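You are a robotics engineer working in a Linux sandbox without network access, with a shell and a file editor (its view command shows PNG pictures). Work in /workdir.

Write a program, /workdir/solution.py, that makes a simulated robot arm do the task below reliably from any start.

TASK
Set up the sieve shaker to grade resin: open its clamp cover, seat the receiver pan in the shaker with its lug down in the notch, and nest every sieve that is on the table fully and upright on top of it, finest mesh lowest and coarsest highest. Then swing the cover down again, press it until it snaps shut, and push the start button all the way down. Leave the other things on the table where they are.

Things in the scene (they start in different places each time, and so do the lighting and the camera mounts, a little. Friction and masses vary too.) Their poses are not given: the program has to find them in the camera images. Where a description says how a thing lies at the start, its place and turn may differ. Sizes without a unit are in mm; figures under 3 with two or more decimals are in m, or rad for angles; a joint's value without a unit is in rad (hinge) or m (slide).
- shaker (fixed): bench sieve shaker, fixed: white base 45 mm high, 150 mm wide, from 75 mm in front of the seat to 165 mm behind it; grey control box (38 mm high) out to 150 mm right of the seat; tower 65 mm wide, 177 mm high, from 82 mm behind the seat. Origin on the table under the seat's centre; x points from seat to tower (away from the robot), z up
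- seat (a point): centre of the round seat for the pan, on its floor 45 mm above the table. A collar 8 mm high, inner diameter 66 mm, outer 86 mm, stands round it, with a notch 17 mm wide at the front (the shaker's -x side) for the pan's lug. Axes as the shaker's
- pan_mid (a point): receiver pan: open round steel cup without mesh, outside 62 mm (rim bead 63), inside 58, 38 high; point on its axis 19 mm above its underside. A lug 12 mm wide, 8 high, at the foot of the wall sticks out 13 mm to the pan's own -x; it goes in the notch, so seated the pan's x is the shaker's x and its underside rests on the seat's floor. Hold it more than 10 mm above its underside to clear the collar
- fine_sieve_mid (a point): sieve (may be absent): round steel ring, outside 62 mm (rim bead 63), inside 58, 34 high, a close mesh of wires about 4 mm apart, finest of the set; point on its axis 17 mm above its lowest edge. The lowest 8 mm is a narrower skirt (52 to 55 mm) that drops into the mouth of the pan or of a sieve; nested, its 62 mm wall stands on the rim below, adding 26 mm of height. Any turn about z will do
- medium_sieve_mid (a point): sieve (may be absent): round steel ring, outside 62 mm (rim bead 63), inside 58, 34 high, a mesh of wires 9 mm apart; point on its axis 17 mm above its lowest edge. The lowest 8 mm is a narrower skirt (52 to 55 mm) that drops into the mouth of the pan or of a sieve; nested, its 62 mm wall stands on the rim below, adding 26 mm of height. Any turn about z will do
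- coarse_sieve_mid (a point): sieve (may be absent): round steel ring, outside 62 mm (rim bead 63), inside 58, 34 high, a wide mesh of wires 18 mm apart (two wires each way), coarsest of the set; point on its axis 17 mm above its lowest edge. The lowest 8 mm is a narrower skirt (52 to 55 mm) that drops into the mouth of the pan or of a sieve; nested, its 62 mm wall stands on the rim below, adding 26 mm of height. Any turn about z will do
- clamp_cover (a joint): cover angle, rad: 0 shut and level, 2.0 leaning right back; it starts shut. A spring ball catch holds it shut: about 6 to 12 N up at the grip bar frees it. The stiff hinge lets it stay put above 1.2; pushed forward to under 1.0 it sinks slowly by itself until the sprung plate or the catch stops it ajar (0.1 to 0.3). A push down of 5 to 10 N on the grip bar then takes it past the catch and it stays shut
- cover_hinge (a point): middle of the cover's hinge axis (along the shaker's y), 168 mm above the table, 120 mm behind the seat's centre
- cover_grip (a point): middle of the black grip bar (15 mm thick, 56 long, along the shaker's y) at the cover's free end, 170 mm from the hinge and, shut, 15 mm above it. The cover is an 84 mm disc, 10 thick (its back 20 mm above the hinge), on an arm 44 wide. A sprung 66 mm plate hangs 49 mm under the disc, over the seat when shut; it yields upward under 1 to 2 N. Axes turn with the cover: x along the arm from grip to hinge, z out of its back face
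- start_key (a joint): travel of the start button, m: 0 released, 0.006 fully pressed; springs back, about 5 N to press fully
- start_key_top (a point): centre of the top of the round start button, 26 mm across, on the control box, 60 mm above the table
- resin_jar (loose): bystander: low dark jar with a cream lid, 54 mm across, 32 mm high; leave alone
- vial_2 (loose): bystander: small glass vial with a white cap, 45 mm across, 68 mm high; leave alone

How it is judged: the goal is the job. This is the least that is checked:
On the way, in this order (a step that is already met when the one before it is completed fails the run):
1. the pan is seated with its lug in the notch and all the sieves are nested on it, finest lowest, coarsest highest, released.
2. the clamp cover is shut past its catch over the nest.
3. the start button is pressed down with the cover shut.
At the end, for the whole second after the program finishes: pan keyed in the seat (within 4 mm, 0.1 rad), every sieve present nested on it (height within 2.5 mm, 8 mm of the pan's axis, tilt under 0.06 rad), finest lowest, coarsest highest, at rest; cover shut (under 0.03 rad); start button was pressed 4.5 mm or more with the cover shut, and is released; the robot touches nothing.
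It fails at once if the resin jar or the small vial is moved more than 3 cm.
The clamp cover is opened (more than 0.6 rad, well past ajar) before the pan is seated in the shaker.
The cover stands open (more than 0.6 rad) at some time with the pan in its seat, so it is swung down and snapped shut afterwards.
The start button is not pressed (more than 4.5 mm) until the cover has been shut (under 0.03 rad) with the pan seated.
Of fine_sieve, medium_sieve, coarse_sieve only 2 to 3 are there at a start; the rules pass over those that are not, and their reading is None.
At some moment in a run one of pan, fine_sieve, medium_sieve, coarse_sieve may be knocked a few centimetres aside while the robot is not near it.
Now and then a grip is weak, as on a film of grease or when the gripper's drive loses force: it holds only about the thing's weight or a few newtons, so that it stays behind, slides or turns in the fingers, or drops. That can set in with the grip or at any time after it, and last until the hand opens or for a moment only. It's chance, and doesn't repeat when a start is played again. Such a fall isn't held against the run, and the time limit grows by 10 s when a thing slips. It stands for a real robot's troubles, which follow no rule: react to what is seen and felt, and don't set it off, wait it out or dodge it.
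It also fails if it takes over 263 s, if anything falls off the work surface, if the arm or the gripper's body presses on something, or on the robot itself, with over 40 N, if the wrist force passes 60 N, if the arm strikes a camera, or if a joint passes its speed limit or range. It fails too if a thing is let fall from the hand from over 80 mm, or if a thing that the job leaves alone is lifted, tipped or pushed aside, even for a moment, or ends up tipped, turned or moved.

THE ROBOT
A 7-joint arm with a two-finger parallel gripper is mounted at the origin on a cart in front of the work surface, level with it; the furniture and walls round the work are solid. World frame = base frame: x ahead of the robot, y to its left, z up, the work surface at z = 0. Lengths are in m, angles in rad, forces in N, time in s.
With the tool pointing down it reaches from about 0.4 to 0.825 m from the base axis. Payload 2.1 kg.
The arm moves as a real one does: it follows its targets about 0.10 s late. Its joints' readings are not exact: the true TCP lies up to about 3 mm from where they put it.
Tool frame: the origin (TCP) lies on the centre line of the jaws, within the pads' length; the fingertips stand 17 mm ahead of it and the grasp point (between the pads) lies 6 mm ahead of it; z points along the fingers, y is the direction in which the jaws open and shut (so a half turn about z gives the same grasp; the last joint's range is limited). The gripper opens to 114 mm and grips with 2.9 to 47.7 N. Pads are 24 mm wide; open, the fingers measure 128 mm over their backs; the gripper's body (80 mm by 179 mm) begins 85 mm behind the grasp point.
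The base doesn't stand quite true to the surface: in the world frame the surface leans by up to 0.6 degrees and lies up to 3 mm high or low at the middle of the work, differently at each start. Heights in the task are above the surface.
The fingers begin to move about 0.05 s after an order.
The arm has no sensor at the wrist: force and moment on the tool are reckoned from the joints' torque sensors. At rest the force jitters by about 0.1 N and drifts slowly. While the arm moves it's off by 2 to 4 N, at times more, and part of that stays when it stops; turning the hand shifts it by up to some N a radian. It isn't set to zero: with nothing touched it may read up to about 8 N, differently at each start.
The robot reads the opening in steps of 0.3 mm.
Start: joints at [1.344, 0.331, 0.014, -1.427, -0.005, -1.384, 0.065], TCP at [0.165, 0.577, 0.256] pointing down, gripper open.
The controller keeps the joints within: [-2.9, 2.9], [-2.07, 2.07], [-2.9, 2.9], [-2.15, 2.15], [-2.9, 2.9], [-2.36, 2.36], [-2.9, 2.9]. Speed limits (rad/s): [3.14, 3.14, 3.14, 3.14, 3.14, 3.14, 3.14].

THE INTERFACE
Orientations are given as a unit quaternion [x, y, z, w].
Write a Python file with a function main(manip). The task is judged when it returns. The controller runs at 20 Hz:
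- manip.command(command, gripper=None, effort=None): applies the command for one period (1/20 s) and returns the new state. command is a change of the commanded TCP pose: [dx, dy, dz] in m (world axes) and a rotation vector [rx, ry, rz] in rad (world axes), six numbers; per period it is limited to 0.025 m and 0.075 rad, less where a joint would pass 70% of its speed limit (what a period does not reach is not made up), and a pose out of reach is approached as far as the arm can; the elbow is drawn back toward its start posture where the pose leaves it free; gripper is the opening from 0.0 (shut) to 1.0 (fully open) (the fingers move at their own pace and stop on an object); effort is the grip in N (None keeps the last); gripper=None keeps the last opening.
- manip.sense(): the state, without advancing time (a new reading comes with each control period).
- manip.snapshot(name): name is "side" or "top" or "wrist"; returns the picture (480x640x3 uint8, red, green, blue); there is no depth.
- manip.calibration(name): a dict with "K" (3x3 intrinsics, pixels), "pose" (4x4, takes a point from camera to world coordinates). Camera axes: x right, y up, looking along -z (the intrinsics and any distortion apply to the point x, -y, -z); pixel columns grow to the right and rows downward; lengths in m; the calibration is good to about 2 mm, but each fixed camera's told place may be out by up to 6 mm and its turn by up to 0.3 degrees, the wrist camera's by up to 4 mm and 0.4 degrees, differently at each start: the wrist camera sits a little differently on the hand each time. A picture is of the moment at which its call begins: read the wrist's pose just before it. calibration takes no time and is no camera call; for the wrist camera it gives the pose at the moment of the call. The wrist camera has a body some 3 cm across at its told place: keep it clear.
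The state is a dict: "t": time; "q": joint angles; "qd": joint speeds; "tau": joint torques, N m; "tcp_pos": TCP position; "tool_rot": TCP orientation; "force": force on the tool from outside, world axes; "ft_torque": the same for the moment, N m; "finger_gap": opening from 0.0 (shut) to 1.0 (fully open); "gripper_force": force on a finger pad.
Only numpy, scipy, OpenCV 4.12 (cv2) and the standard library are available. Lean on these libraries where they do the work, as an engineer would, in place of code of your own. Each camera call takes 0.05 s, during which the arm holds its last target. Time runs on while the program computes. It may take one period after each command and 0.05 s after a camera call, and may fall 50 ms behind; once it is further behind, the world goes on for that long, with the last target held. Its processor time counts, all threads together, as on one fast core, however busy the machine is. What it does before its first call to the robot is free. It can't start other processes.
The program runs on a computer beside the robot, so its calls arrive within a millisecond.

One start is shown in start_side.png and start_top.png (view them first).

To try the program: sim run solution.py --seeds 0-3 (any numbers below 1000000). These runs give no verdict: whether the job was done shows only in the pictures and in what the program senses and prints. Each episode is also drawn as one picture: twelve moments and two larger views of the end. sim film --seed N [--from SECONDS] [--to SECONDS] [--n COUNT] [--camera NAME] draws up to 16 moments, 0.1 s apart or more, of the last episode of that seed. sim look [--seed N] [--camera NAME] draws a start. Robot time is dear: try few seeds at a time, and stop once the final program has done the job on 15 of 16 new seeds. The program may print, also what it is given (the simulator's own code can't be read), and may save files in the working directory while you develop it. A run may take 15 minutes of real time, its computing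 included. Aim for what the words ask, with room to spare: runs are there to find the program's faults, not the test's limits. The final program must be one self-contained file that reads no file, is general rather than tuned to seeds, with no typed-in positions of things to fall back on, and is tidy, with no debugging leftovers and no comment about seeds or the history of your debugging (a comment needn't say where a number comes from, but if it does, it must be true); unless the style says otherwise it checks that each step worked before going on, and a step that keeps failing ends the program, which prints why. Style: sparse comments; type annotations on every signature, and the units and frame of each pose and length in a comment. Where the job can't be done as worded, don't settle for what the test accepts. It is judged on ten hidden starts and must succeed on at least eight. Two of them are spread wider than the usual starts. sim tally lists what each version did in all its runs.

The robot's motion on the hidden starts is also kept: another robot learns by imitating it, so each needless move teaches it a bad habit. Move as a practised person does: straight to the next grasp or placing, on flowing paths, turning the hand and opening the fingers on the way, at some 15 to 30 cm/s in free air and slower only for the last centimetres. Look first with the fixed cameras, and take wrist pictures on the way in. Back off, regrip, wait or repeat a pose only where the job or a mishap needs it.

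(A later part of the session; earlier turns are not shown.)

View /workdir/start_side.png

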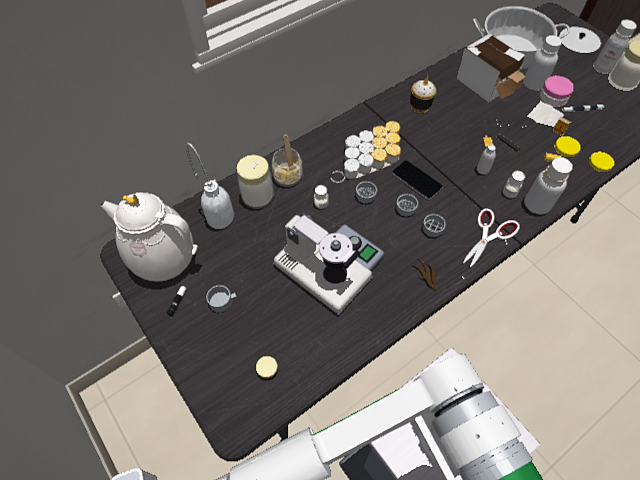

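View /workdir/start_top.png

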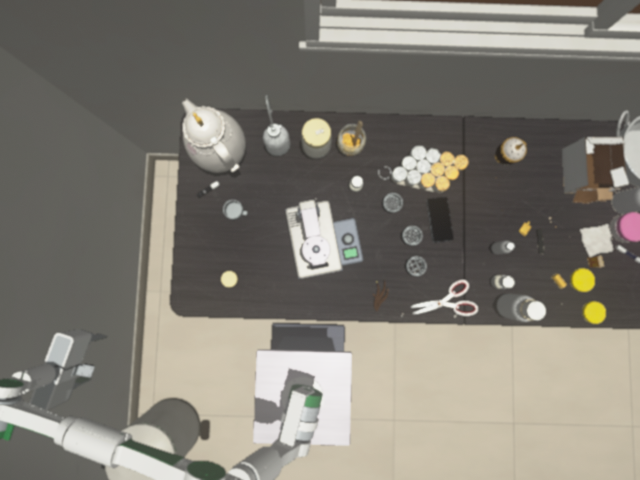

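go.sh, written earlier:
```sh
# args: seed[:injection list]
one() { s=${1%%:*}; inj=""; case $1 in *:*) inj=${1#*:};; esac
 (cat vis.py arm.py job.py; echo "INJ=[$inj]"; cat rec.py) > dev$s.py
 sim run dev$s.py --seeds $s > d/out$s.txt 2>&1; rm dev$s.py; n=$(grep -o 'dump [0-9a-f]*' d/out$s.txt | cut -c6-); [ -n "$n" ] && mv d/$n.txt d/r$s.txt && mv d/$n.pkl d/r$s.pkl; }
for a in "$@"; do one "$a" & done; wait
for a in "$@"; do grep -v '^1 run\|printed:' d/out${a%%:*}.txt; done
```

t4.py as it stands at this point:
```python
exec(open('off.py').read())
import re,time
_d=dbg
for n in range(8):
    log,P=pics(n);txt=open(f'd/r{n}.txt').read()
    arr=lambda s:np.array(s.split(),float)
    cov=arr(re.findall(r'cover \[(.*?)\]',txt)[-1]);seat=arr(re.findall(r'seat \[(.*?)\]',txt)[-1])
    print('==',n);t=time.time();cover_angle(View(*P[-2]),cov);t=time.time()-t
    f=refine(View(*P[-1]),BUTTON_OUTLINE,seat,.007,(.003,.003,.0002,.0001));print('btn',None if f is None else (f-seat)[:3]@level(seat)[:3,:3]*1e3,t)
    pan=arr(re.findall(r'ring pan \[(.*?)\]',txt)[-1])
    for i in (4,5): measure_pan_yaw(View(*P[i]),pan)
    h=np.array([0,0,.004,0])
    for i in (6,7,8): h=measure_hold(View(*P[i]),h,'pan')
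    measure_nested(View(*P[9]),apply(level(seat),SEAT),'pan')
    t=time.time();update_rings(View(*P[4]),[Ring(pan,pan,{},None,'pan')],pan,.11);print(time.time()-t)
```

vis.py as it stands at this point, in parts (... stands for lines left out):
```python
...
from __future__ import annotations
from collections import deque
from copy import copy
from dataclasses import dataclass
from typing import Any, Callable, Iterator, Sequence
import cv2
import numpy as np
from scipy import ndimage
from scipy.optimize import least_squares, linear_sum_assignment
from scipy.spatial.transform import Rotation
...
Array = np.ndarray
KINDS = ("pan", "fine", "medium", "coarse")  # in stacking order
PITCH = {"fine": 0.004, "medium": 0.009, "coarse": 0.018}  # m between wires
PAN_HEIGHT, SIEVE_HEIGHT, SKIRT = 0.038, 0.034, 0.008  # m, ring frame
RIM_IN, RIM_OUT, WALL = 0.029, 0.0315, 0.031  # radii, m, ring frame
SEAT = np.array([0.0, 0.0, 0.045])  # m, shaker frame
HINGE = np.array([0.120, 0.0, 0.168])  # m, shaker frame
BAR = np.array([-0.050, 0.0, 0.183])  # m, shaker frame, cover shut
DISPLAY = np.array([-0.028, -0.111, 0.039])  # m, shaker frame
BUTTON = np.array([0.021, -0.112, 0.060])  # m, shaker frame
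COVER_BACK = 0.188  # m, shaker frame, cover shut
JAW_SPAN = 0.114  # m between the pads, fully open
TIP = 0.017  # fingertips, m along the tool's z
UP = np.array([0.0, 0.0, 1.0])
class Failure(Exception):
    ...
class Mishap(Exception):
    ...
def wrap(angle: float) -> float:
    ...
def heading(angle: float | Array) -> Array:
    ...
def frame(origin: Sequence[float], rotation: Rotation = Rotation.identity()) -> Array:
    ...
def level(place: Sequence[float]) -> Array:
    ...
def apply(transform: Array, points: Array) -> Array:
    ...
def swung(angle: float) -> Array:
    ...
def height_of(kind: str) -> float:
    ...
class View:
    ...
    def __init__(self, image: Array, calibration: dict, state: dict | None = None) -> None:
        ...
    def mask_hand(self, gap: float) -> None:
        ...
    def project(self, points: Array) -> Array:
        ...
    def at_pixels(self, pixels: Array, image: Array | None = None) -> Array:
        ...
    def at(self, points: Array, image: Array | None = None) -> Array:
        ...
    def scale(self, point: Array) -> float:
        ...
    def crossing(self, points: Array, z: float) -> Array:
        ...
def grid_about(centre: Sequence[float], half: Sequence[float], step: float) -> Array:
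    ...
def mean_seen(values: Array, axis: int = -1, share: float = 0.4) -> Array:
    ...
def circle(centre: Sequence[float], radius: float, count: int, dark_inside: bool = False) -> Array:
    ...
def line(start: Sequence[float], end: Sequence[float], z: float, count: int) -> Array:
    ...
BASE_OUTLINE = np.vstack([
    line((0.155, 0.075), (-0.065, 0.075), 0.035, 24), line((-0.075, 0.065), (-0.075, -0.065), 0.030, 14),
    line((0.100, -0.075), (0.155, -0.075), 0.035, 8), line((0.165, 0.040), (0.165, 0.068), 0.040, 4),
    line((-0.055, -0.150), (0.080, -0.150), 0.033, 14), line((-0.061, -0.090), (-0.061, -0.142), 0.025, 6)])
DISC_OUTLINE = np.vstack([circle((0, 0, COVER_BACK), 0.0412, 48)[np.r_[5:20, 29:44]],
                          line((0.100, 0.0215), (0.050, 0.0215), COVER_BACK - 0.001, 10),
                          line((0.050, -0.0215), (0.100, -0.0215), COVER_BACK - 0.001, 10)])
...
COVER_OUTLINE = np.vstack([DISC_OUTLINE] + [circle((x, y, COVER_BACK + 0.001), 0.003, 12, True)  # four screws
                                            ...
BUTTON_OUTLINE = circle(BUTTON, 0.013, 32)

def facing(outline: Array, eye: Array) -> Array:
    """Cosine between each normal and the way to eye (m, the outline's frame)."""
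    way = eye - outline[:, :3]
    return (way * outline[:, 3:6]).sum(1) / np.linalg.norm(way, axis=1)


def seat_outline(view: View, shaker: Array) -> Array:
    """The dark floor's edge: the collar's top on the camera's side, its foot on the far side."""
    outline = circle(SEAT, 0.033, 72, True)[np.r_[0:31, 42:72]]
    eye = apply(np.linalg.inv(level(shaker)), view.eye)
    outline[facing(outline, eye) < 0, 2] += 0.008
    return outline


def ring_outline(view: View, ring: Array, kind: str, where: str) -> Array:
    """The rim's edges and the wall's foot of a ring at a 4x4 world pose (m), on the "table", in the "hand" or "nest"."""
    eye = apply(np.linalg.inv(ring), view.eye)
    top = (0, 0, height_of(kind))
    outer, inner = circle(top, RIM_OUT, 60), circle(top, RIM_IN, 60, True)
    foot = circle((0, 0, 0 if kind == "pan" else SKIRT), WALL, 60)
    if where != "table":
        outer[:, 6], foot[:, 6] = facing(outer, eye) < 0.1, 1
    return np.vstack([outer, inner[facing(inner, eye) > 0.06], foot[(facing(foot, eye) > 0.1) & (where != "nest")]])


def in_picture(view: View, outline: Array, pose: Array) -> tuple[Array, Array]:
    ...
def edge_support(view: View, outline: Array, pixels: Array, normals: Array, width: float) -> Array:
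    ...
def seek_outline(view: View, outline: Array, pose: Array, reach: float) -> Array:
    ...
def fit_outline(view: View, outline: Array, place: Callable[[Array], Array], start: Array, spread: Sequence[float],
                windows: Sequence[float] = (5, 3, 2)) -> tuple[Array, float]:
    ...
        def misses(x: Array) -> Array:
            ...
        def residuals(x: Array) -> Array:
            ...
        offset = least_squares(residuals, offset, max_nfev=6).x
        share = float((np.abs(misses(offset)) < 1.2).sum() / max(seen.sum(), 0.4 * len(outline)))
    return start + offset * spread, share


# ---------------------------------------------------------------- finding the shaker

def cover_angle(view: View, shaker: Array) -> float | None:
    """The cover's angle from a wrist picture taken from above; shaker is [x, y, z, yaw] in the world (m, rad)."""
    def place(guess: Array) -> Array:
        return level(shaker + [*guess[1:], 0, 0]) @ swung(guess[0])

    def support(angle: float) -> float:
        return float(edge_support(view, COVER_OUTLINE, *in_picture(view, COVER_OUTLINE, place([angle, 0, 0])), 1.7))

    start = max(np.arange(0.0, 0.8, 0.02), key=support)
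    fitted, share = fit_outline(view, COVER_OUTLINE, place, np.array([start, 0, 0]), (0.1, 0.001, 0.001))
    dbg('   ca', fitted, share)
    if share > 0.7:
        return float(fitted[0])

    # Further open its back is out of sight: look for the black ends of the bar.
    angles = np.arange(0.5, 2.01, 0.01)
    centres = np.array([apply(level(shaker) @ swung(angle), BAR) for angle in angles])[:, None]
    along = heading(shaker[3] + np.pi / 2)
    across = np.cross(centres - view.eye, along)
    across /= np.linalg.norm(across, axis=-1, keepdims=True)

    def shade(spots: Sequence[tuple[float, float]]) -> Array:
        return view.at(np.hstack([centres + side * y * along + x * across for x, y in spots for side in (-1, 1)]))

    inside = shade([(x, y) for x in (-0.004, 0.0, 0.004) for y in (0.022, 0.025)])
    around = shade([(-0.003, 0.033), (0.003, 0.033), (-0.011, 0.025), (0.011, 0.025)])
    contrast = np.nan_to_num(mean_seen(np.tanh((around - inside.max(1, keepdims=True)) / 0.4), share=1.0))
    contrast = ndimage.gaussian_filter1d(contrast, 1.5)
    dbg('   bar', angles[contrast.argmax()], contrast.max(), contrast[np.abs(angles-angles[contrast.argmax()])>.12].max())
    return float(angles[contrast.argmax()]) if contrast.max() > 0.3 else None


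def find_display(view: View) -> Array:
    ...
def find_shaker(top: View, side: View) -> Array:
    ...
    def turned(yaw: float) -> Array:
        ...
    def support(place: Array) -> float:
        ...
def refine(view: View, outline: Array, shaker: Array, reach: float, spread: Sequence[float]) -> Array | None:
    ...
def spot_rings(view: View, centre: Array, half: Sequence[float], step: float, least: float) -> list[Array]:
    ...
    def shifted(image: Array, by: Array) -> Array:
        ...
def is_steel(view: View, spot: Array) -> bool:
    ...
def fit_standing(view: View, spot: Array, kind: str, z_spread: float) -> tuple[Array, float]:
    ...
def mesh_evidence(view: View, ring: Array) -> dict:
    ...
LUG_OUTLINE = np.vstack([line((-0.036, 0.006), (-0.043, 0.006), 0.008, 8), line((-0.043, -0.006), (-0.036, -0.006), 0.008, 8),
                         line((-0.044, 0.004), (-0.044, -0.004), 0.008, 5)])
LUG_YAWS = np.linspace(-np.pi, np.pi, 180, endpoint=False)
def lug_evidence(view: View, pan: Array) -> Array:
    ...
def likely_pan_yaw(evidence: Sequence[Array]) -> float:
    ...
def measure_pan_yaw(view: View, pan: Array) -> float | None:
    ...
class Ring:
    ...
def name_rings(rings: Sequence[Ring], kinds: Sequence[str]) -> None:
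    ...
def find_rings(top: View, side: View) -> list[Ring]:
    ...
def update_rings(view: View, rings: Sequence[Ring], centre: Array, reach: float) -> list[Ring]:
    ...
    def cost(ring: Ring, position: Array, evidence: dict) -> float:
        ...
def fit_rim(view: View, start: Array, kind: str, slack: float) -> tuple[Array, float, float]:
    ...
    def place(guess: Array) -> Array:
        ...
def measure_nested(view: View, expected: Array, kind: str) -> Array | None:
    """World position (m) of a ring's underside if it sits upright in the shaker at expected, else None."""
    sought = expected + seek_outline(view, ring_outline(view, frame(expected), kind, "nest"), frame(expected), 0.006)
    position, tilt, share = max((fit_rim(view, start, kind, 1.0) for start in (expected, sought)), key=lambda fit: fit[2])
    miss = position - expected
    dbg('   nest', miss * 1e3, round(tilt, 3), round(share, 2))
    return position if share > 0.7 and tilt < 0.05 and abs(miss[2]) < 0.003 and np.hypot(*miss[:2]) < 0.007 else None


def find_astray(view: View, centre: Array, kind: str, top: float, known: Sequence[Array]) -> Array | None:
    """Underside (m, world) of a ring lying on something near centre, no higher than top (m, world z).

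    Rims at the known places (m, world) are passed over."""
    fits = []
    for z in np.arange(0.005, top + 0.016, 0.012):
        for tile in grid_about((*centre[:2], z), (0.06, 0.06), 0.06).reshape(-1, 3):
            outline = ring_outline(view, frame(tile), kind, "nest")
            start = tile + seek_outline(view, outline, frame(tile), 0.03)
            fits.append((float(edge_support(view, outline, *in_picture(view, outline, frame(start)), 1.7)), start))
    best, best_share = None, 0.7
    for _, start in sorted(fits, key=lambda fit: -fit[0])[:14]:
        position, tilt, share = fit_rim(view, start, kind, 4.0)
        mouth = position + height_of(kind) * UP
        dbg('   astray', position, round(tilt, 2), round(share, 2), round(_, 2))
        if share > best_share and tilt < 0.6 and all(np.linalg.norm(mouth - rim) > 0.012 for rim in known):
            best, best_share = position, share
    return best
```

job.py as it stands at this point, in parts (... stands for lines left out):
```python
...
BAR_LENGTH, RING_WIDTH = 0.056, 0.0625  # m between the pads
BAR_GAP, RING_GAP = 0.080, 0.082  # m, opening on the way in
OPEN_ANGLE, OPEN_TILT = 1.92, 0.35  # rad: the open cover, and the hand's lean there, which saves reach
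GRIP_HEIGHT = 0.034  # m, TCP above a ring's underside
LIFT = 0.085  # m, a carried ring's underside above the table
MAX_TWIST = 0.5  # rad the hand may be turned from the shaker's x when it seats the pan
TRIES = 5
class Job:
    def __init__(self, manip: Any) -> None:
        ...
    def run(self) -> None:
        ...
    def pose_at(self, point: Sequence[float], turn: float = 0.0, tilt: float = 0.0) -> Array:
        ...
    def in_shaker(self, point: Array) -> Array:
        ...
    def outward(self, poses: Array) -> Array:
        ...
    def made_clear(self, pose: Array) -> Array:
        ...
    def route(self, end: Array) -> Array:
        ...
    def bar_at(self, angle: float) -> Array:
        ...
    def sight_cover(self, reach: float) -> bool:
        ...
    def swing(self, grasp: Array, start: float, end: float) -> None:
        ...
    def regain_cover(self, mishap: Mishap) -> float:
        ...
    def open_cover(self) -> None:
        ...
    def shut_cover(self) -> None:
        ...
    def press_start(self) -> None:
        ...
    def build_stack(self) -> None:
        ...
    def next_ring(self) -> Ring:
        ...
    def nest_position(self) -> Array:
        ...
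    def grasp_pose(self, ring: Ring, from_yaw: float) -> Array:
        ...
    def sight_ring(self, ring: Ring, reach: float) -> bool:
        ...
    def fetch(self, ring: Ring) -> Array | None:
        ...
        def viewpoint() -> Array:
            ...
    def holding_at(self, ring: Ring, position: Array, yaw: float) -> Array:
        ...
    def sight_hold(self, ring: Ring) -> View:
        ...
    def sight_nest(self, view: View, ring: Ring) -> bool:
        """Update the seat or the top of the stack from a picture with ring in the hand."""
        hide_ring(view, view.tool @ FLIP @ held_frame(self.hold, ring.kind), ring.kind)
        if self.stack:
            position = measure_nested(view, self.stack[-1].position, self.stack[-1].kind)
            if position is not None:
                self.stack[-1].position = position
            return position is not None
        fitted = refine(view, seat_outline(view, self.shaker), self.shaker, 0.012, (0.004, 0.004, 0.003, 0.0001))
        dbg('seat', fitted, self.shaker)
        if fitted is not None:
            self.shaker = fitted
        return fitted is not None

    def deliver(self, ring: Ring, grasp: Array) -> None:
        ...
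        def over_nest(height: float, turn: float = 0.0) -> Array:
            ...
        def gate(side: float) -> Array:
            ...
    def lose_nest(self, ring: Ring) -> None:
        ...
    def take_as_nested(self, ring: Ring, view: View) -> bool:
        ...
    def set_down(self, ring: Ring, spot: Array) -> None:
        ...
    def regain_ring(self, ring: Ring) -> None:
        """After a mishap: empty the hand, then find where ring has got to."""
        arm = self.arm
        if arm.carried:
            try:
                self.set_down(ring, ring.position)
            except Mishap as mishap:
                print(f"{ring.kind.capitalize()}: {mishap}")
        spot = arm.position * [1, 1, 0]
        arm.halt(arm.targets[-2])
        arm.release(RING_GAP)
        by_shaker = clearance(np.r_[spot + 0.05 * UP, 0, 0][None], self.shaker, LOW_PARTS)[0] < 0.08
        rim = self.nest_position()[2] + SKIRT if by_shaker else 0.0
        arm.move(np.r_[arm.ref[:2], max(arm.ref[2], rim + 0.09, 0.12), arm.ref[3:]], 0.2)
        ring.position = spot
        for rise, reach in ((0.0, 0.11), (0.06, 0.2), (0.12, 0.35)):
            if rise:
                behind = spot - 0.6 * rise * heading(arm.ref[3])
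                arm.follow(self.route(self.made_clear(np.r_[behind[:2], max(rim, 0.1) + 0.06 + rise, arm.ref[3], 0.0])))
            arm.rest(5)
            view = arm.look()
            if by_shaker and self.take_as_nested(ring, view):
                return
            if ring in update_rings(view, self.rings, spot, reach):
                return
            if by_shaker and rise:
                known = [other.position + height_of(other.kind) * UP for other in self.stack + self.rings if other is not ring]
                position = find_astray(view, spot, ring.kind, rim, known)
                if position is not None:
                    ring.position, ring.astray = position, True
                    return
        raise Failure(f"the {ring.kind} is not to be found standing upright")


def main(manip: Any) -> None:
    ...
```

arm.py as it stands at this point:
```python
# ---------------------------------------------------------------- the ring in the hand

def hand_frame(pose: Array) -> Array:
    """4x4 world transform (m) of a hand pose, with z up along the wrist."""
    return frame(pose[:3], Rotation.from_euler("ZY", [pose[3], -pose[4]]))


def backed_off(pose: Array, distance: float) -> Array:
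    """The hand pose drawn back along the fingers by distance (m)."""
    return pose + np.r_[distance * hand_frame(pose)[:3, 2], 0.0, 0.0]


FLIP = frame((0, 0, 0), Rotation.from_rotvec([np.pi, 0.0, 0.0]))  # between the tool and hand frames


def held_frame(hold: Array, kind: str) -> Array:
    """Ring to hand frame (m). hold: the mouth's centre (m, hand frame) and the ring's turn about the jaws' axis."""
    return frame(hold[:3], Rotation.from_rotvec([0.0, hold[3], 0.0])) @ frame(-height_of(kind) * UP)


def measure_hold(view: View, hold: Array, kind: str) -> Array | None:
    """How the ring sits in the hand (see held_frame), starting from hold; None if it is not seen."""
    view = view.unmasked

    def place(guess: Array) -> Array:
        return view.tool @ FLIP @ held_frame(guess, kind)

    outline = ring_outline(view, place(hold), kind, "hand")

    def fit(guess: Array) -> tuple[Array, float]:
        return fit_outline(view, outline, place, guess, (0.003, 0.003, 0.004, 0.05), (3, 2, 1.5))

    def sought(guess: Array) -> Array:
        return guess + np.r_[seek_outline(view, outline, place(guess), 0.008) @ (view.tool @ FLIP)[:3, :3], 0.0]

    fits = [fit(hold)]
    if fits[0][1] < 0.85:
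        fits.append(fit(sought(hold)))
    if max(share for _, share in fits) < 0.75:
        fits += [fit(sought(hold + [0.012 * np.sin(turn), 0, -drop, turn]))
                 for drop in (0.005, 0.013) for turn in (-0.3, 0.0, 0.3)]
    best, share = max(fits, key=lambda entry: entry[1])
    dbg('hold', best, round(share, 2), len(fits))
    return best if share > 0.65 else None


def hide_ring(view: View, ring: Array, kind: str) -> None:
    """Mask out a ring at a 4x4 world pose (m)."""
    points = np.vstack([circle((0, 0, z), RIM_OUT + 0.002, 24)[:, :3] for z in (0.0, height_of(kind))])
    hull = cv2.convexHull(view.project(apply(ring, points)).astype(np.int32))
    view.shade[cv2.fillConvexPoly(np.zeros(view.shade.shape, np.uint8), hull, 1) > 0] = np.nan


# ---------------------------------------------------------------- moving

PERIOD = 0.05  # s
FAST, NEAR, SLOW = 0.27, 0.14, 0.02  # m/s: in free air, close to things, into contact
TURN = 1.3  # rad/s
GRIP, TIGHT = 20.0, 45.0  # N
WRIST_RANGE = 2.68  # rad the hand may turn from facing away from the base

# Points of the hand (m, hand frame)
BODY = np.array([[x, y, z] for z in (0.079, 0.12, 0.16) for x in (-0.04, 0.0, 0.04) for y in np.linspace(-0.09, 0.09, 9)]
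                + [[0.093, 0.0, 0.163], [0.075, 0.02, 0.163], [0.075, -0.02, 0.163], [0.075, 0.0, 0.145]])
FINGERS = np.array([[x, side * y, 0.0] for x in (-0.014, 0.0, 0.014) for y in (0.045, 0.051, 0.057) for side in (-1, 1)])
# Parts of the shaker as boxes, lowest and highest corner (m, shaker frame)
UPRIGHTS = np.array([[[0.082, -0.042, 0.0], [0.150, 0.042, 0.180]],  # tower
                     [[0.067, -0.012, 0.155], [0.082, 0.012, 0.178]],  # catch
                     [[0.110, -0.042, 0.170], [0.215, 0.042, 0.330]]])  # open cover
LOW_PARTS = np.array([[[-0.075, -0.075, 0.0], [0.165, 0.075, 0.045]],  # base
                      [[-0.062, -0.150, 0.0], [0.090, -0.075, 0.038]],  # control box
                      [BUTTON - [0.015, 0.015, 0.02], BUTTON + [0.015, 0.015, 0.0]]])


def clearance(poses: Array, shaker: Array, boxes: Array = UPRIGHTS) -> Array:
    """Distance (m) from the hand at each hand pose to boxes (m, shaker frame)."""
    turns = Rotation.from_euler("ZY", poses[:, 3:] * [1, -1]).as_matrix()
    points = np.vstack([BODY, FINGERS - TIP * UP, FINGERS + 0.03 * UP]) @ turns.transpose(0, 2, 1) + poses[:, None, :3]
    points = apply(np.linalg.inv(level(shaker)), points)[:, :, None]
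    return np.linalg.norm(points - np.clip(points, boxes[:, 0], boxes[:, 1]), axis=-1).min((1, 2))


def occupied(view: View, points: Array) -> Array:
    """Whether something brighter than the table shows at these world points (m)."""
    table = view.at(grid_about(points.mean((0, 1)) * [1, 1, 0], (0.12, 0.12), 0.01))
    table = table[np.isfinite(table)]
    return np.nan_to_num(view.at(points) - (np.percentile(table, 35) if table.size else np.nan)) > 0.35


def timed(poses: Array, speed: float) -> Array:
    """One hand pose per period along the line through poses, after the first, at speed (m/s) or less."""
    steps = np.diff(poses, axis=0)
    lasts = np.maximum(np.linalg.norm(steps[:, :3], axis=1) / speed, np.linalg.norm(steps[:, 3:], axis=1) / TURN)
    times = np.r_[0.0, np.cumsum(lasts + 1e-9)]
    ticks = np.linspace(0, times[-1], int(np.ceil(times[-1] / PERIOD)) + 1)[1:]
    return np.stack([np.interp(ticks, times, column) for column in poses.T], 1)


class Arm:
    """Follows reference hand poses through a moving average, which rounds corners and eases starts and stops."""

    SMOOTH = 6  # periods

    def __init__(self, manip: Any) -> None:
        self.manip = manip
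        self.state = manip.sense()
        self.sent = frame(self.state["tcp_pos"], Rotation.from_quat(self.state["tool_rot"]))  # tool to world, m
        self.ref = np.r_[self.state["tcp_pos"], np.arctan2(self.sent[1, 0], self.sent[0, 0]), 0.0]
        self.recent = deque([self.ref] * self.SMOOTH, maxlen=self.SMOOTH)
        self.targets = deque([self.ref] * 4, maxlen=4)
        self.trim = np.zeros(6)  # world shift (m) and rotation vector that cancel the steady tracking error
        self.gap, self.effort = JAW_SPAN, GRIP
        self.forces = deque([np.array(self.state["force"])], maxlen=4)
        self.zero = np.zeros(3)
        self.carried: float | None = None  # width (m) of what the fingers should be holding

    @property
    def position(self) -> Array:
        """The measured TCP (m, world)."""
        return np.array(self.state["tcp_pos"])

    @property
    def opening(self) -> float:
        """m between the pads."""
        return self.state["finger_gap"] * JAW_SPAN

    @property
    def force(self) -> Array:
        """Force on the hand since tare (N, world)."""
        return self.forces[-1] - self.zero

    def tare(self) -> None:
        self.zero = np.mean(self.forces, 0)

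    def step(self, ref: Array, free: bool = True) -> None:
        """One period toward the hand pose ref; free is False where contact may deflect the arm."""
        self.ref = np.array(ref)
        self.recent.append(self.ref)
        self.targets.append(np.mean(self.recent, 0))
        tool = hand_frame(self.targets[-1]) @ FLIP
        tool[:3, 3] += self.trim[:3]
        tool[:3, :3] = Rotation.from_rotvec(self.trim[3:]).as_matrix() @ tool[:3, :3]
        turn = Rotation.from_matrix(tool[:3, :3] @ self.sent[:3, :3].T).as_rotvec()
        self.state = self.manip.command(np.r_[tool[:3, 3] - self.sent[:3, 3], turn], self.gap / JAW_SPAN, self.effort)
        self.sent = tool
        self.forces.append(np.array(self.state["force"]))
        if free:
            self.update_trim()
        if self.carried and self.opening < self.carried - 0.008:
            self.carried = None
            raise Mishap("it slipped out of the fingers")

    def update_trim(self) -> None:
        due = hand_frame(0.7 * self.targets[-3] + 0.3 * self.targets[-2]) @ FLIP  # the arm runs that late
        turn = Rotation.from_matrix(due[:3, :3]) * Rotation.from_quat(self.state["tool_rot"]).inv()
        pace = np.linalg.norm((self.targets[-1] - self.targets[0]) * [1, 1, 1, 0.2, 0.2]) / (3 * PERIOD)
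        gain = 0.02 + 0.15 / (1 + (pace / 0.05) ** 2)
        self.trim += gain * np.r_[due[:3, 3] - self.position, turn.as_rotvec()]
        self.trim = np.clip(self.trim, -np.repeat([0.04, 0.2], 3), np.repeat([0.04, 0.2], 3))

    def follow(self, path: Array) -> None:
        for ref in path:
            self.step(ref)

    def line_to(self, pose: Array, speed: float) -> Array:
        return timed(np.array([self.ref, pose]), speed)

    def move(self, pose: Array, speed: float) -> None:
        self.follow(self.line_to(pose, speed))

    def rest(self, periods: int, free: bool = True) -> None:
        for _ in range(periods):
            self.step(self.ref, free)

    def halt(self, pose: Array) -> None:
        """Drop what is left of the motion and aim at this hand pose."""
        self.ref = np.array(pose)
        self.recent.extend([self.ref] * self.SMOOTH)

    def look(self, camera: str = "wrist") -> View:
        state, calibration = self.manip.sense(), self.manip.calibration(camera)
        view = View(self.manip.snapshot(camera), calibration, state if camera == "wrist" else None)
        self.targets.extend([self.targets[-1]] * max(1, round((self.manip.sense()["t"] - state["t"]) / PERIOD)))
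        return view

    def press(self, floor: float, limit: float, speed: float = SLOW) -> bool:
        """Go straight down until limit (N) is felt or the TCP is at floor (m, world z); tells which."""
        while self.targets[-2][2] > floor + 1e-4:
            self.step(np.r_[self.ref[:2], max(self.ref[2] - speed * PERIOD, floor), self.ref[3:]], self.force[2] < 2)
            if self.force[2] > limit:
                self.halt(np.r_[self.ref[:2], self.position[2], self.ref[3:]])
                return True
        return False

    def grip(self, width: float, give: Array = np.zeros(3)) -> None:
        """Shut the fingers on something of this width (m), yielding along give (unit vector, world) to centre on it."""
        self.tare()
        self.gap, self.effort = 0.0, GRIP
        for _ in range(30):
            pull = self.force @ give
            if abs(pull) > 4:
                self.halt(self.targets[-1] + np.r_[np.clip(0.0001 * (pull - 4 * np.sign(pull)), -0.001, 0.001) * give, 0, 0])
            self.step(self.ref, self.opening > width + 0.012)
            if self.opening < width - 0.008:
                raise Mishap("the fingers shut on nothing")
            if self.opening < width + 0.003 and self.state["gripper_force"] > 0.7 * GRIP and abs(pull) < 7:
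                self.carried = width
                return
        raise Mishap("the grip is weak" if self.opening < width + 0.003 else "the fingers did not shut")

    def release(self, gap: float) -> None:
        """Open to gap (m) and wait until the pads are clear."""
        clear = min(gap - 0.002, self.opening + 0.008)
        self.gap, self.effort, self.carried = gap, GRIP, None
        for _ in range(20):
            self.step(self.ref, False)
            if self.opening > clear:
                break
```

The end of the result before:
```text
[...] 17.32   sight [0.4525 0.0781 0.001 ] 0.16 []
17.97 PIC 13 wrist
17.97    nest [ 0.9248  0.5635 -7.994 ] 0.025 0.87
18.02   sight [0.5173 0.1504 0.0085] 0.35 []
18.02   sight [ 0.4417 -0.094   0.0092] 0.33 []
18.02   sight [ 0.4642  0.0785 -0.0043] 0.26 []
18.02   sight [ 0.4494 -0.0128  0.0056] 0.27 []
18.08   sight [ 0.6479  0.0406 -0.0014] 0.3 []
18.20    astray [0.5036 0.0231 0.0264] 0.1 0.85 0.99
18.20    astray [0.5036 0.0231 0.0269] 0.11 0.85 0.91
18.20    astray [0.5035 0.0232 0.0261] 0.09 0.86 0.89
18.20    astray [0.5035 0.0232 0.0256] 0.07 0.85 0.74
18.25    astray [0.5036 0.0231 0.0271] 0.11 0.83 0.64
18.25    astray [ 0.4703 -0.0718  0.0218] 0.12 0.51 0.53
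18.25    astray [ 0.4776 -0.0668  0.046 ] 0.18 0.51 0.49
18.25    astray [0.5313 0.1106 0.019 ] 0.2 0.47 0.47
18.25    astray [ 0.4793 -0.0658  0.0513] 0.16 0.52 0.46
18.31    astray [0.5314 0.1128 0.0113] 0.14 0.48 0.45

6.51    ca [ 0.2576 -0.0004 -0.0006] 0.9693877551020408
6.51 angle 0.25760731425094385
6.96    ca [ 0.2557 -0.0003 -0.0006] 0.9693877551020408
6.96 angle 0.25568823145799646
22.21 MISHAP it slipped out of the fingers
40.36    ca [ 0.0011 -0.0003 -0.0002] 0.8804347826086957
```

```bash
cd /workdir; python3 -c "
exec(open('off.py').read())
o=[pics(9)[1][i][0] for i in (13,15,17,25)]+[pics(11)[1][i][0] for i in (7,9)]
cv2.imwrite('a.png',np.vstack([np.hstack(o[k:k+2]) for k in (0,2,4)])[...,::-1])"
```

View /workdir/a.png

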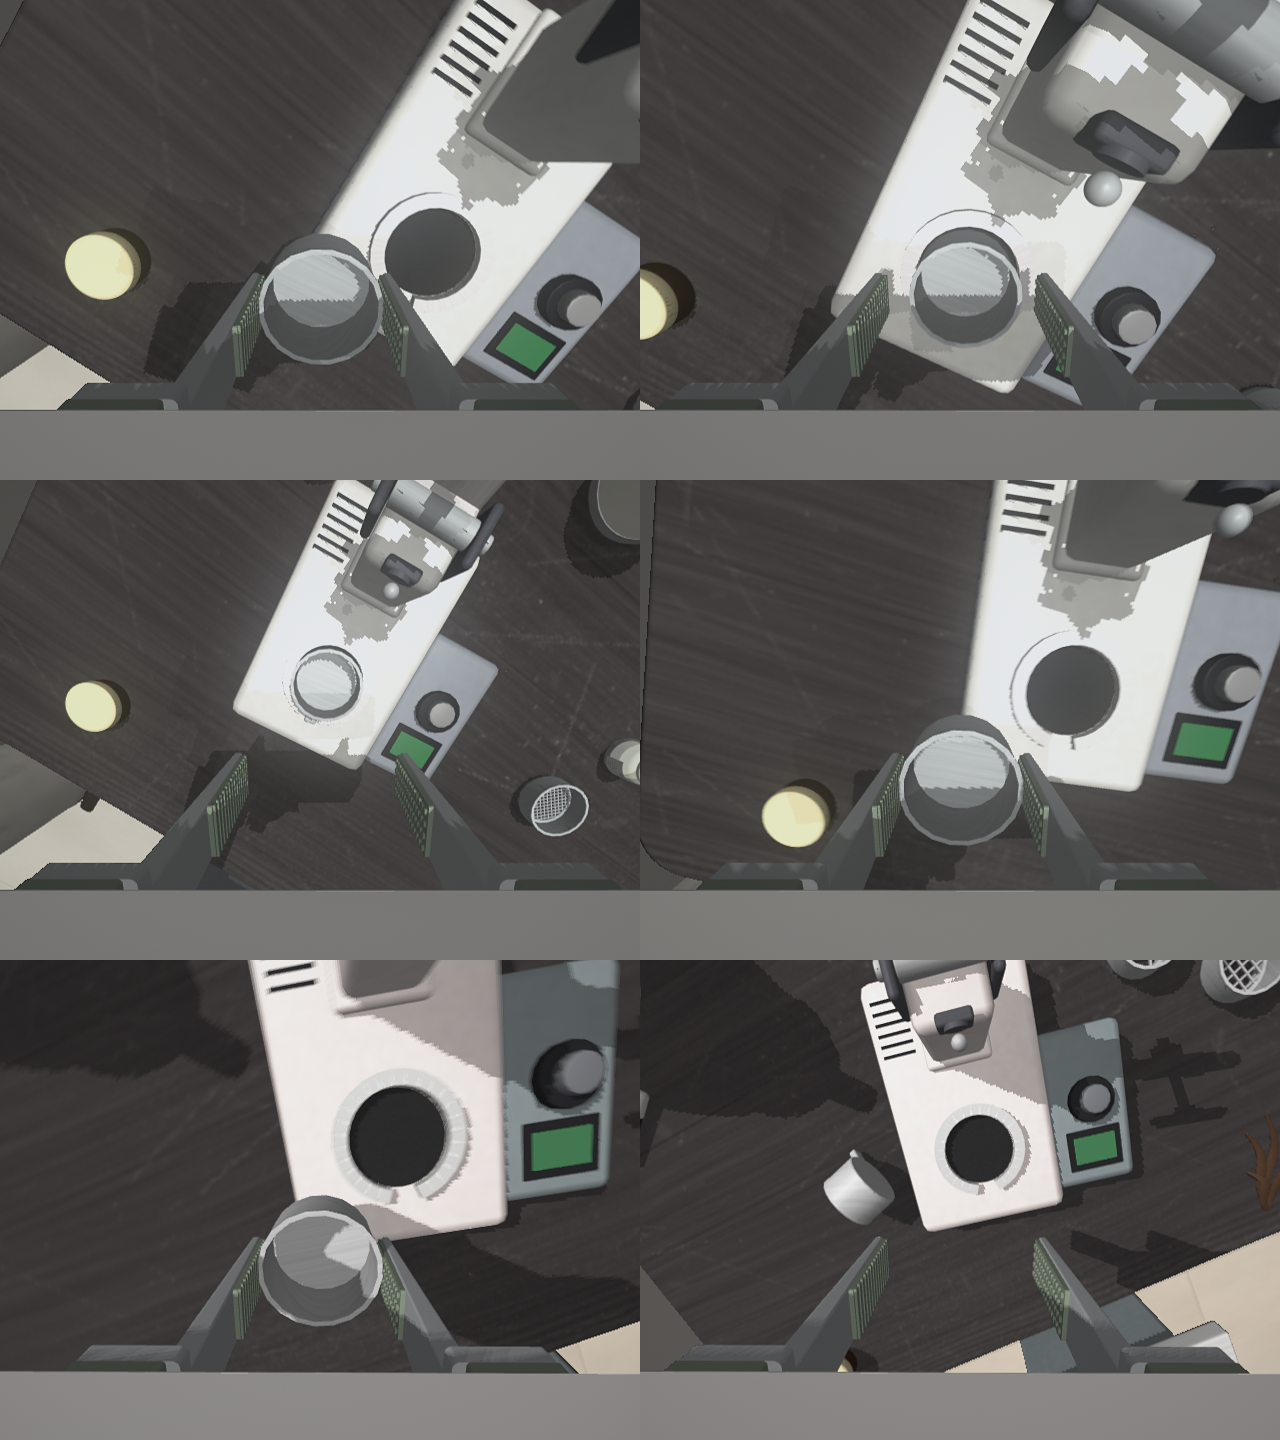

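```bash
cd /workdir; cat > t5.py <<'E'
exec(open('off.py').read())
import re
dbg=lambda *a:None
arr=lambda s:np.array(s.split(),float)
rows=[]
for n in range(8):
    log,P=pics(n);L=open(f'd/r{n}.txt').read().split('\n');T=np.array([l[3]['t'] for l in log]);X=np.array([l[3]['tcp_pos'] for l in log])
    pic=None
    for l in L:
        m=re.search(r'PIC (\d+)',l)
        if m: pic=int(m[1])
        m=re.search(r' nest \(\(\[(.*?)\]\).*\[(.*?)\]',l)
        if m and n:
            k=np.searchsorted(T,P[pic][2]['t']-1e-4);v=(X[k]-X[k-1])/.05
            d=(arr(m[1].replace(',',' '))-arr(m[2]))*1e3;print(n,v[:2].round(2),d.round(1));rows.append((v,d))
log,P=pics(7);txt=open('d/r7.txt').read()
for t in [float(x) for x in re.findall(r'([\d.]+) placed',txt)][:3]:
    sel=[l for l in log if t-1.9<l[3]['t']<t+.3];c=np.cumsum([l[0][:3] for l in log],0)[[i for i,l in enumerate(log) if t-1.9<l[3]['t']<t+.3]]
    X=np.array([l[3]['tcp_pos'] for l in sel]);
    for j in (0,1): print('cmd',((c-c[-1])[:,j]*1e3).round(1)[8:]);print('pos',((X-X[-7])[:,j]*1e3).round(1)[8:])
E
python3 t5.py
```

```text
1 [0.14 0.17] [-0.4  1.  -0.4]
1 [-0.03  0.2 ] [-0.5  0.4  0. ]
1 [ 0.   -0.22] [ 0.6  0.4 -0.6]
2 [-0.05 -0.17] [ 0.2 -1.  -0.3]
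2 [-0.03  0.18] [ 0.2 -0.2 -1. ]
2 [0.03 0.19] [ 0.2  0.7 -1.3]
3 [-0.02  0.2 ] [-0.3  0.5  0. ]
3 [-0.08 -0.14] [ 0.1  0.4 -0.6]
4 [-0.03  0.17] [-0.2  0.8 -0.4]
4 [-0.01  0.18] [-0.1  0.7 -0.3]
5 [0.07 0.2 ] [-0.1 -0.1 -0.1]
5 [ 0.1 -0.2] [ 0.3 -0.2 -0.6]
5 [0.12 0.16] [0.2 0.1 0.1]
6 [ 0.03 -0.23] [ 0.5  0.1 -0.8]
6 [-0.01  0.19] [-0.4  2.7 -0.3]
6 [0.07 0.2 ] [-0.5  0.7 -0.4]
7 [-0.03  0.19] [-0.5  0.6 -0.3]
7 [-0.04  0.18] [-0.5  0.4  0. ]
7 [-0.07 -0.12] [ 0.6 -0.1 -0.7]
cmd [-25.5 -20.7 -15.9 -11.1  -7.1  -4.   -1.6  -0.    0.7   0.7   0.7   0.7   0.6   0.3  -0.   -0.3  -0.5  -0.6  -0.6  -0.5  -0.5  -0.4  -0.3  -0.2  -0.1  -0.1  -0.   -0.   -0.   -0.   -0.   -0.   -0.
   0. ]
pos [-35.1 -29.7 -24.3 -18.9 -13.8  -9.8  -6.4  -3.6  -1.5  -0.3   0.1   0.8   1.9   2.6   2.    1.3   0.6  -0.   -0.4  -0.6  -0.6  -0.6  -0.6  -0.5  -0.5  -0.4  -0.2   0.    0.    0.    0.   -0.1  -0.2
  -0.3]
cmd [-23.3 -18.6 -14.   -9.5  -5.7  -2.7  -0.6   0.8   1.4   1.2   1.    0.8   0.6   0.4   0.1  -0.2  -0.4  -0.6  -0.8  -0.9  -1.   -1.   -0.9  -0.8  -0.7  -0.5  -0.4  -0.2  -0.2  -0.2  -0.2  -0.2  -0.2
   0. ]
pos [-33.9 -28.5 -23.  -17.5 -12.1  -7.   -2.8  -0.4   1.2   2.2   2.3   2.6   2.9   3.2   3.    2.7   2.5   2.2   1.9   1.4   0.9   0.5   0.2   0.1   0.1   0.1   0.    0.   -0.   -0.   -0.1  -0.4  -0.4
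  -0.4]
cmd [-35.3 -30.4 -25.6 -20.9 -16.2 -11.5  -7.6  -4.5  -2.1  -0.6   0.2   0.2   0.4   0.4   0.4   0.2  -0.   -0.3  -0.5  -0.7  -0.7  -0.7  -0.6  -0.6  -0.5  -0.4  -0.3  -0.3  -0.3  -0.3  -0.3  -0.3  -0.1
   0. ]
pos [-45.5 -40.2 -34.7 -29.2 -23.7 -18.4 -14.   -9.8  -6.3  -3.5  -1.5  -0.4   0.    0.9   1.8   2.6   2.6   2.1   1.5   0.9   0.5   0.2  -0.   -0.1  -0.2  -0.1  -0.    0.   -0.   -0.2  -0.3  -0.1  -0.4
  -1.7]
cmd [-33.2 -28.7 -24.2 -19.7 -15.2 -10.7  -6.9  -3.9  -1.7  -0.2   0.5   0.4   0.2  -0.   -0.2  -0.2  -0.3  -0.4  -0.4  -0.4  -0.4  -0.3  -0.3  -0.2  -0.2  -0.1  -0.1  -0.1  -0.1  -0.1  -0.1  -0.1  -0.
   0. ]
pos [-42.  -37.4 -32.7 -27.9 -22.9 -18.2 -13.8  -9.6  -5.9  -3.   -0.5   1.9   1.7   1.3   1.    0.9   0.7   0.5   0.2   0.1  -0.   -0.   -0.   -0.   -0.    0.    0.    0.   -0.    0.   -0.1   0.   -0.
  -0.4]
cmd [-30.9 -26.1 -21.4 -16.6 -12.   -8.   -4.9  -2.5  -0.9  -0.1  -0.    0.2   0.3   0.3   0.2  -0.1  -0.3  -0.6  -0.7  -0.8  -0.8  -0.7  -0.7  -0.5  -0.4  -0.3  -0.2  -0.2  -0.2  -0.2  -0.2  -0.2  -0.1
   0. ]
pos [-40.7 -35.  -29.  -23.5 -19.3 -14.7 -10.4  -6.8  -3.9  -2.   -0.7  -0.2   0.6   1.4   2.1   2.5   2.2   1.6   1.    0.6   0.2   0.   -0.1  -0.2  -0.1  -0.1  -0.    0.   -0.   -0.2  -0.1   0.3  -0.1
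  -1.4]
cmd [-28.6 -24.1 -19.6 -15.1 -10.6  -6.9  -3.9  -1.7  -0.2   0.5   0.4   0.2  -0.1  -0.2  -0.3  -0.4  -0.5  -0.5  -0.5  -0.4  -0.4  -0.3  -0.3  -0.2  -0.2  -0.1  -0.1  -0.1  -0.1  -0.1  -0.1  -0.1  -0.
   0. ]
pos [-38.  -33.1 -28.  -23.  -18.4 -13.7  -9.4  -5.8  -3.   -0.8   2.    1.9   1.5   1.    0.7   0.6   0.4   0.2   0.   -0.1  -0.1  -0.1  -0.1  -0.1  -0.    0.   -0.    0.   -0.    0.   -0.1   0.1   0.
  -0.4]
```

```bash
cd /workdir; python3 - <<'E'
def rep(a,b):
    global s
    assert s.count(a)==1,(s.count(a),a)
    s=s.replace(a,b)
s=open('vis.py').read()
i=s.index("def seat_outline");j=s.index("def ring_outline")
s=s[:i]+s[j:]
rep('''def cover_angle''','''def measure_seat(view: View, shaker: Array) -> Array | None:
    """The shaker's [x, y, z, yaw] in the world (m, rad) as the empty seat shows it; None if not found.

    The seat's dark floor ends at the collar's top or, where its inner wall is lit and in view, at its foot."""
    shaded = circle(SEAT + 0.008 * UP, 0.033, 72, True)[np.r_[0:31, 42:72]]
    lit = shaded.copy()
    lit[facing(lit, apply(np.linalg.inv(level(shaker)), view.eye)) > 0, 2] = SEAT[2]
    for z_spread in (0.002, 0.00005):
        fits = [refine(view, outline, shaker, 0.012, (0.004, 0.004, z_spread, 0.0001)) for outline in (lit, shaded)]
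        dbg('   seatfits', fits, shaker)
        fits = [fit for fit in fits if fit is not None and abs(fit[2] - shaker[2]) < 0.003]
        if fits:
            return min(fits, key=lambda fit: abs(fit[2] - shaker[2]))
    return None


def cover_angle''')
rep("return position if share > 0.7 and tilt < 0.05 and abs(miss[2]) < 0.003 and np.hypot(*miss[:2]) < 0.007 else None",
"return position if share > 0.8 and tilt < 0.05 and -0.004 < miss[2] < 0.003 and np.hypot(*miss[:2]) < 0.007 else None")
i=s.index("def find_astray")
s=s[:i]+'''def find_astray(view: View, centre: Array, kind: str, heights: Array, plausible: Callable[[Array], bool]) -> Array | None:
    """Underside (m, world) of a ring that lies near centre (m, world) at about one of heights (m, world z)."""
    guesses = []
    for z in heights:
        for tile in grid_about((*centre[:2], z), (0.06, 0.06), 0.06).reshape(-1, 3):
            outline = ring_outline(view, frame(tile), kind, "nest")
            start = tile + seek_outline(view, outline, frame(tile), 0.03)
            guesses.append((float(edge_support(view, outline, *in_picture(view, outline, frame(start)), 1.7)), start))
    best, best_share = None, 0.75
    for _, start in sorted(guesses, key=lambda guess: -guess[0])[:14]:
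        position, tilt, share = fit_rim(view, start, kind, 4.0)
        dbg('   astray', position, round(tilt, 2), round(share, 2), round(_, 2), plausible(position))
        if share > best_share and tilt < 0.6 and plausible(position):
            best, best_share = position, share
    return best


'''
open('vis.py','w').write(s)
s=open('job.py').read()
rep("refine(view, seat_outline(view, self.shaker), self.shaker, 0.012, (0.004, 0.004, 0.003, 0.0001))","measure_seat(view, self.shaker)")
rep('''                known = [other.position + height_of(other.kind) * UP for other in self.stack + self.rings if other is not ring]
                position = find_astray(view, spot, ring.kind, rim, known)
''','''                position = find_astray(view, spot, ring.kind, np.arange(self.shaker[2] + 0.038, rim + 0.016, 0.009), plausible)
''')
rep('''        ring.position = spot
        for rise''','''        ring.position = spot

        def plausible(position: Array) -> bool:
            """Whether a ring could lie there (m, world): on the base, the control box or the stack, not in them."""
            x, y, z = self.in_shaker(position)
            if np.hypot(x, y) < 0.02:
                return position[2] > self.nest_position()[2] - 0.002
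            return -0.09 < x < 0.18 and -0.165 < y < 0.09 and z > (0.04 if y > -0.075 else 0.033)

        for rise''')
open('job.py','w').write(s)
s=open('arm.py').read()
rep('''        gain = 0.02 + 0.15 / (1 + (pace / 0.05) ** 2)
        self.trim += gain * np.r_[due[:3, 3] - self.position, turn.as_rotvec()]
        self.trim = np.clip(self.trim, -np.repeat([0.04, 0.2], 3), np.repeat([0.04, 0.2], 3))
''','''        error = np.r_[due[:3, 3] - self.position, turn.as_rotvec()]
        lost = np.linalg.norm(error * [1, 1, 1, 0.2, 0.2, 0.2]) > 0.006 + 0.1 * pace  # a limit swallowed part of a command
        self.doubt = 0.004 ** 2 if lost else self.doubt + 0.00002 ** 2
        gain = min(0.12, self.doubt / (self.doubt + (0.003 + 0.06 * pace) ** 2))
        self.doubt *= 1 - gain
        self.trim = np.clip(self.trim + gain * error, -np.repeat([0.04, 0.2], 3), np.repeat([0.04, 0.2], 3))
        if lost: dbg('LOST', error)
''')
rep('''        self.gap, self.effort = JAW''','''        self.doubt = 0.004 ** 2  # variance of the trim, m^2
        self.gap, self.effort = JAW''')
open('arm.py','w').write(s)
E
python3 - <<'E'
exec(open('/workdir/off.py').read())
import re
arr=lambda s:np.array(s.split(),float)
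for n,i in [(1,7),(2,7),(3,7),(4,7),(5,7),(6,7),(7,7),(9,13),(9,25),(11,7)]:
    log,P=pics(n);txt=open(f'd/r{n}.txt').read();cov=arr(re.findall(r'cover \[(.*?)\]',txt)[-1]);v=View(*P[i])
    hide_ring(v,v.tool@FLIP@held_frame(np.array([0,-.001,.005,0]),'pan'),'pan');print(n,(measure_seat(v,cov)-cov)*1e3)
E
sh go.sh 12 13 14 15; sh go.sh 16 17 18 19
```

```text
   seatfits [array([0.5694, 0.0341, 0.0021, 0.2329]), array([0.5694, 0.034 , 0.0034, 0.2329])] [0.5709 0.0352 0.0012 0.2329]
1 [-1.5312 -1.1099  0.9126  0.    ]
   seatfits [array([ 0.5139,  0.1347,  0.0013, -0.1939]), array([ 0.5139,  0.1345,  0.002 , -0.1939])] [ 0.5139  0.1322  0.0014 -0.1939]
2 [-0.0065  2.4599 -0.1078  0.    ]
   seatfits [array([0.4664, 0.1116, 0.0013, 0.0492]), array([0.4663, 0.1115, 0.0024, 0.0492])] [0.4651 0.1116 0.0016 0.0492]
3 [ 1.2653 -0.0406 -0.2783  0.    ]
   seatfits [array([ 0.4859,  0.0356,  0.0021, -0.1939]), array([ 0.4858,  0.0356,  0.0029, -0.1939])] [ 0.4859  0.0357  0.0007 -0.1939]
4 [ 0.0081 -0.1372  1.4224 -0.    ]
   seatfits [array([ 0.5948,  0.0618,  0.0005, -0.1031]), array([ 0.5949,  0.0616,  0.0019, -0.1031])] [ 0.5945  0.0607 -0.0006 -0.1031]
5 [0.3221 1.1053 1.1159 0.    ]
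   seatfits [array([ 0.5882,  0.0884,  0.007 , -0.0542]), array([ 0.5883,  0.0884,  0.0081, -0.0542])] [ 0.589   0.0885  0.006  -0.0542]
6 [-0.8221 -0.1126  1.0241 -0.    ]
   seatfits [array([ 0.5346,  0.1457,  0.0066, -0.1265]), array([ 0.5347,  0.1456,  0.0073, -0.1265])] [ 0.5344  0.1448  0.0043 -0.1265]
7 [ 0.1935  0.8909  2.2669 -0.    ]
   seatfits [array([0.5437, 0.1208, 0.0014, 0.1414]), array([0.5437, 0.1211, 0.0026, 0.1414])] [0.5432 0.1204 0.0016 0.1414]
9 [ 0.5197  0.3719 -0.2224 -0.    ]
   seatfits [array([0.5439, 0.1196, 0.0016, 0.1414]), array([0.5435, 0.1195, 0.0009, 0.1414])] [0.5432 0.1204 0.0016 0.1414]
9 [ 0.6606 -0.7584  0.0229  0.    ]
   seatfits [array([ 0.5027,  0.0226, -0.0081, -0.2181]), array([ 0.5024,  0.0224, -0.016 , -0.2181])] [ 0.5034  0.0234 -0.0049 -0.2181]
   seatfits [array([ 0.5029,  0.023 , -0.0049, -0.2181]), array([ 0.5027,  0.0229, -0.0049, -0.2181])] [ 0.5034  0.0234 -0.0049 -0.2181]
11 [-0.6972 -0.5121 -0.0126 -0.    ]
seed 12: ran (32.22 s, 0.62 s of it while the program computed)
  peaks (forces smoothed over 0.04 s; joint_speed as a share of its limit): {'wrist_N': 13.72, 'joint_speed': 0.38}
    Fine: it is not to be seen where it stood
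    Fine: it is not to be seen where it stood
    Fine: it is not to be seen where it stood
    Fine: it is not to be seen where it stood
    Fine: it is not to be seen where it stood
    Stopped: the fine is still not in the shaker after 5 tries
    dump 0f3767 t 30.8083
seed 12 drawn, picture: /workdir/pics/film_33_12.png
seed 13: ran (36.26 s, 0.41 s of it while the program computed)
  peaks (forces smoothed over 0.04 s; joint_speed as a share of its limit): {'wrist_N': 20.89, 'joint_speed': 0.37}
    dump e90d8a t 34.9083
seed 13 drawn, picture: /workdir/pics/film_32_13.png
seed 14: ran (37.93 s, 0.53 s of it while the program computed)
  peaks (forces smoothed over 0.04 s; joint_speed as a share of its limit): {'wrist_N': 19.71, 'joint_speed': 0.56}
    dump 5d1002 t 36.4667
seed 14 drawn, picture: /workdir/pics/film_34_14.png
seed 15: ran (73.53 s, 0.53 s of it while the program computed)
  peaks (forces smoothed over 0.04 s; joint_speed as a share of its limit): {'wrist_N': 16.52, 'joint_speed': 0.37}
    Pan: it does not go in
    Pan: it does not go in
    Pan: it does not go in
    Pan: it does not go in
    Pan: it does not go in
    Stopped: the pan is still not in the shaker after 5 tries
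    dump 53c711 t 72.0917
seed 15 drawn, picture: /workdir/pics/film_35_15.png
seed 16: ran (44.56 s, 0.66 s of it while the program computed)
  peaks (forces smoothed over 0.04 s; joint_speed as a share of its limit): {'wrist_N': 18.74, 'joint_speed': 0.39}
    dump bd465f t 43.2
seed 16 drawn, picture: /workdir/pics/film_39_16.png
seed 17: ran (38.59 s, 0.74 s of it while the program computed)
  peaks (forces smoothed over 0.04 s; joint_speed as a share of its limit): {'wrist_N': 22.48, 'joint_speed': 0.36}
    dump f34c2c t 37.125
seed 17 drawn, picture: /workdir/pics/film_38_17.png
seed 18: ran (82.4 s, 0.65 s of it while the program computed)
  peaks (forces smoothed over 0.04 s; joint_speed as a share of its limit): {'wrist_N': 14.15, 'joint_speed': 0.43}
    Pan: it does not go in
    Pan: it does not go in
    Pan: it does not go in
    Pan: it does not go in
    Pan: it does not go in
    Stopped: the pan is still not in the shaker after 5 tries
    dump fe8907 t 80.9667
seed 18 drawn, picture: /workdir/pics/film_37_18.png
seed 19: ran (64.68 s, 1.23 s of it while the program computed)
  peaks (forces smoothed over 0.04 s; joint_speed as a share of its limit): {'wrist_N': 25.61, 'joint_speed': 0.4}
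    Pan: it does not sit right
    Pan: a finger struck something
    Fine: it does not sit right
    Medium: it slides in the fingers
    Medium: it does not sit right
    Coarse: it slides in the fingers
    Coarse: it does not sit right
    dump c5b981 t 63.3167
seed 19 drawn, picture: /workdir/pics/film_36_19.png
```

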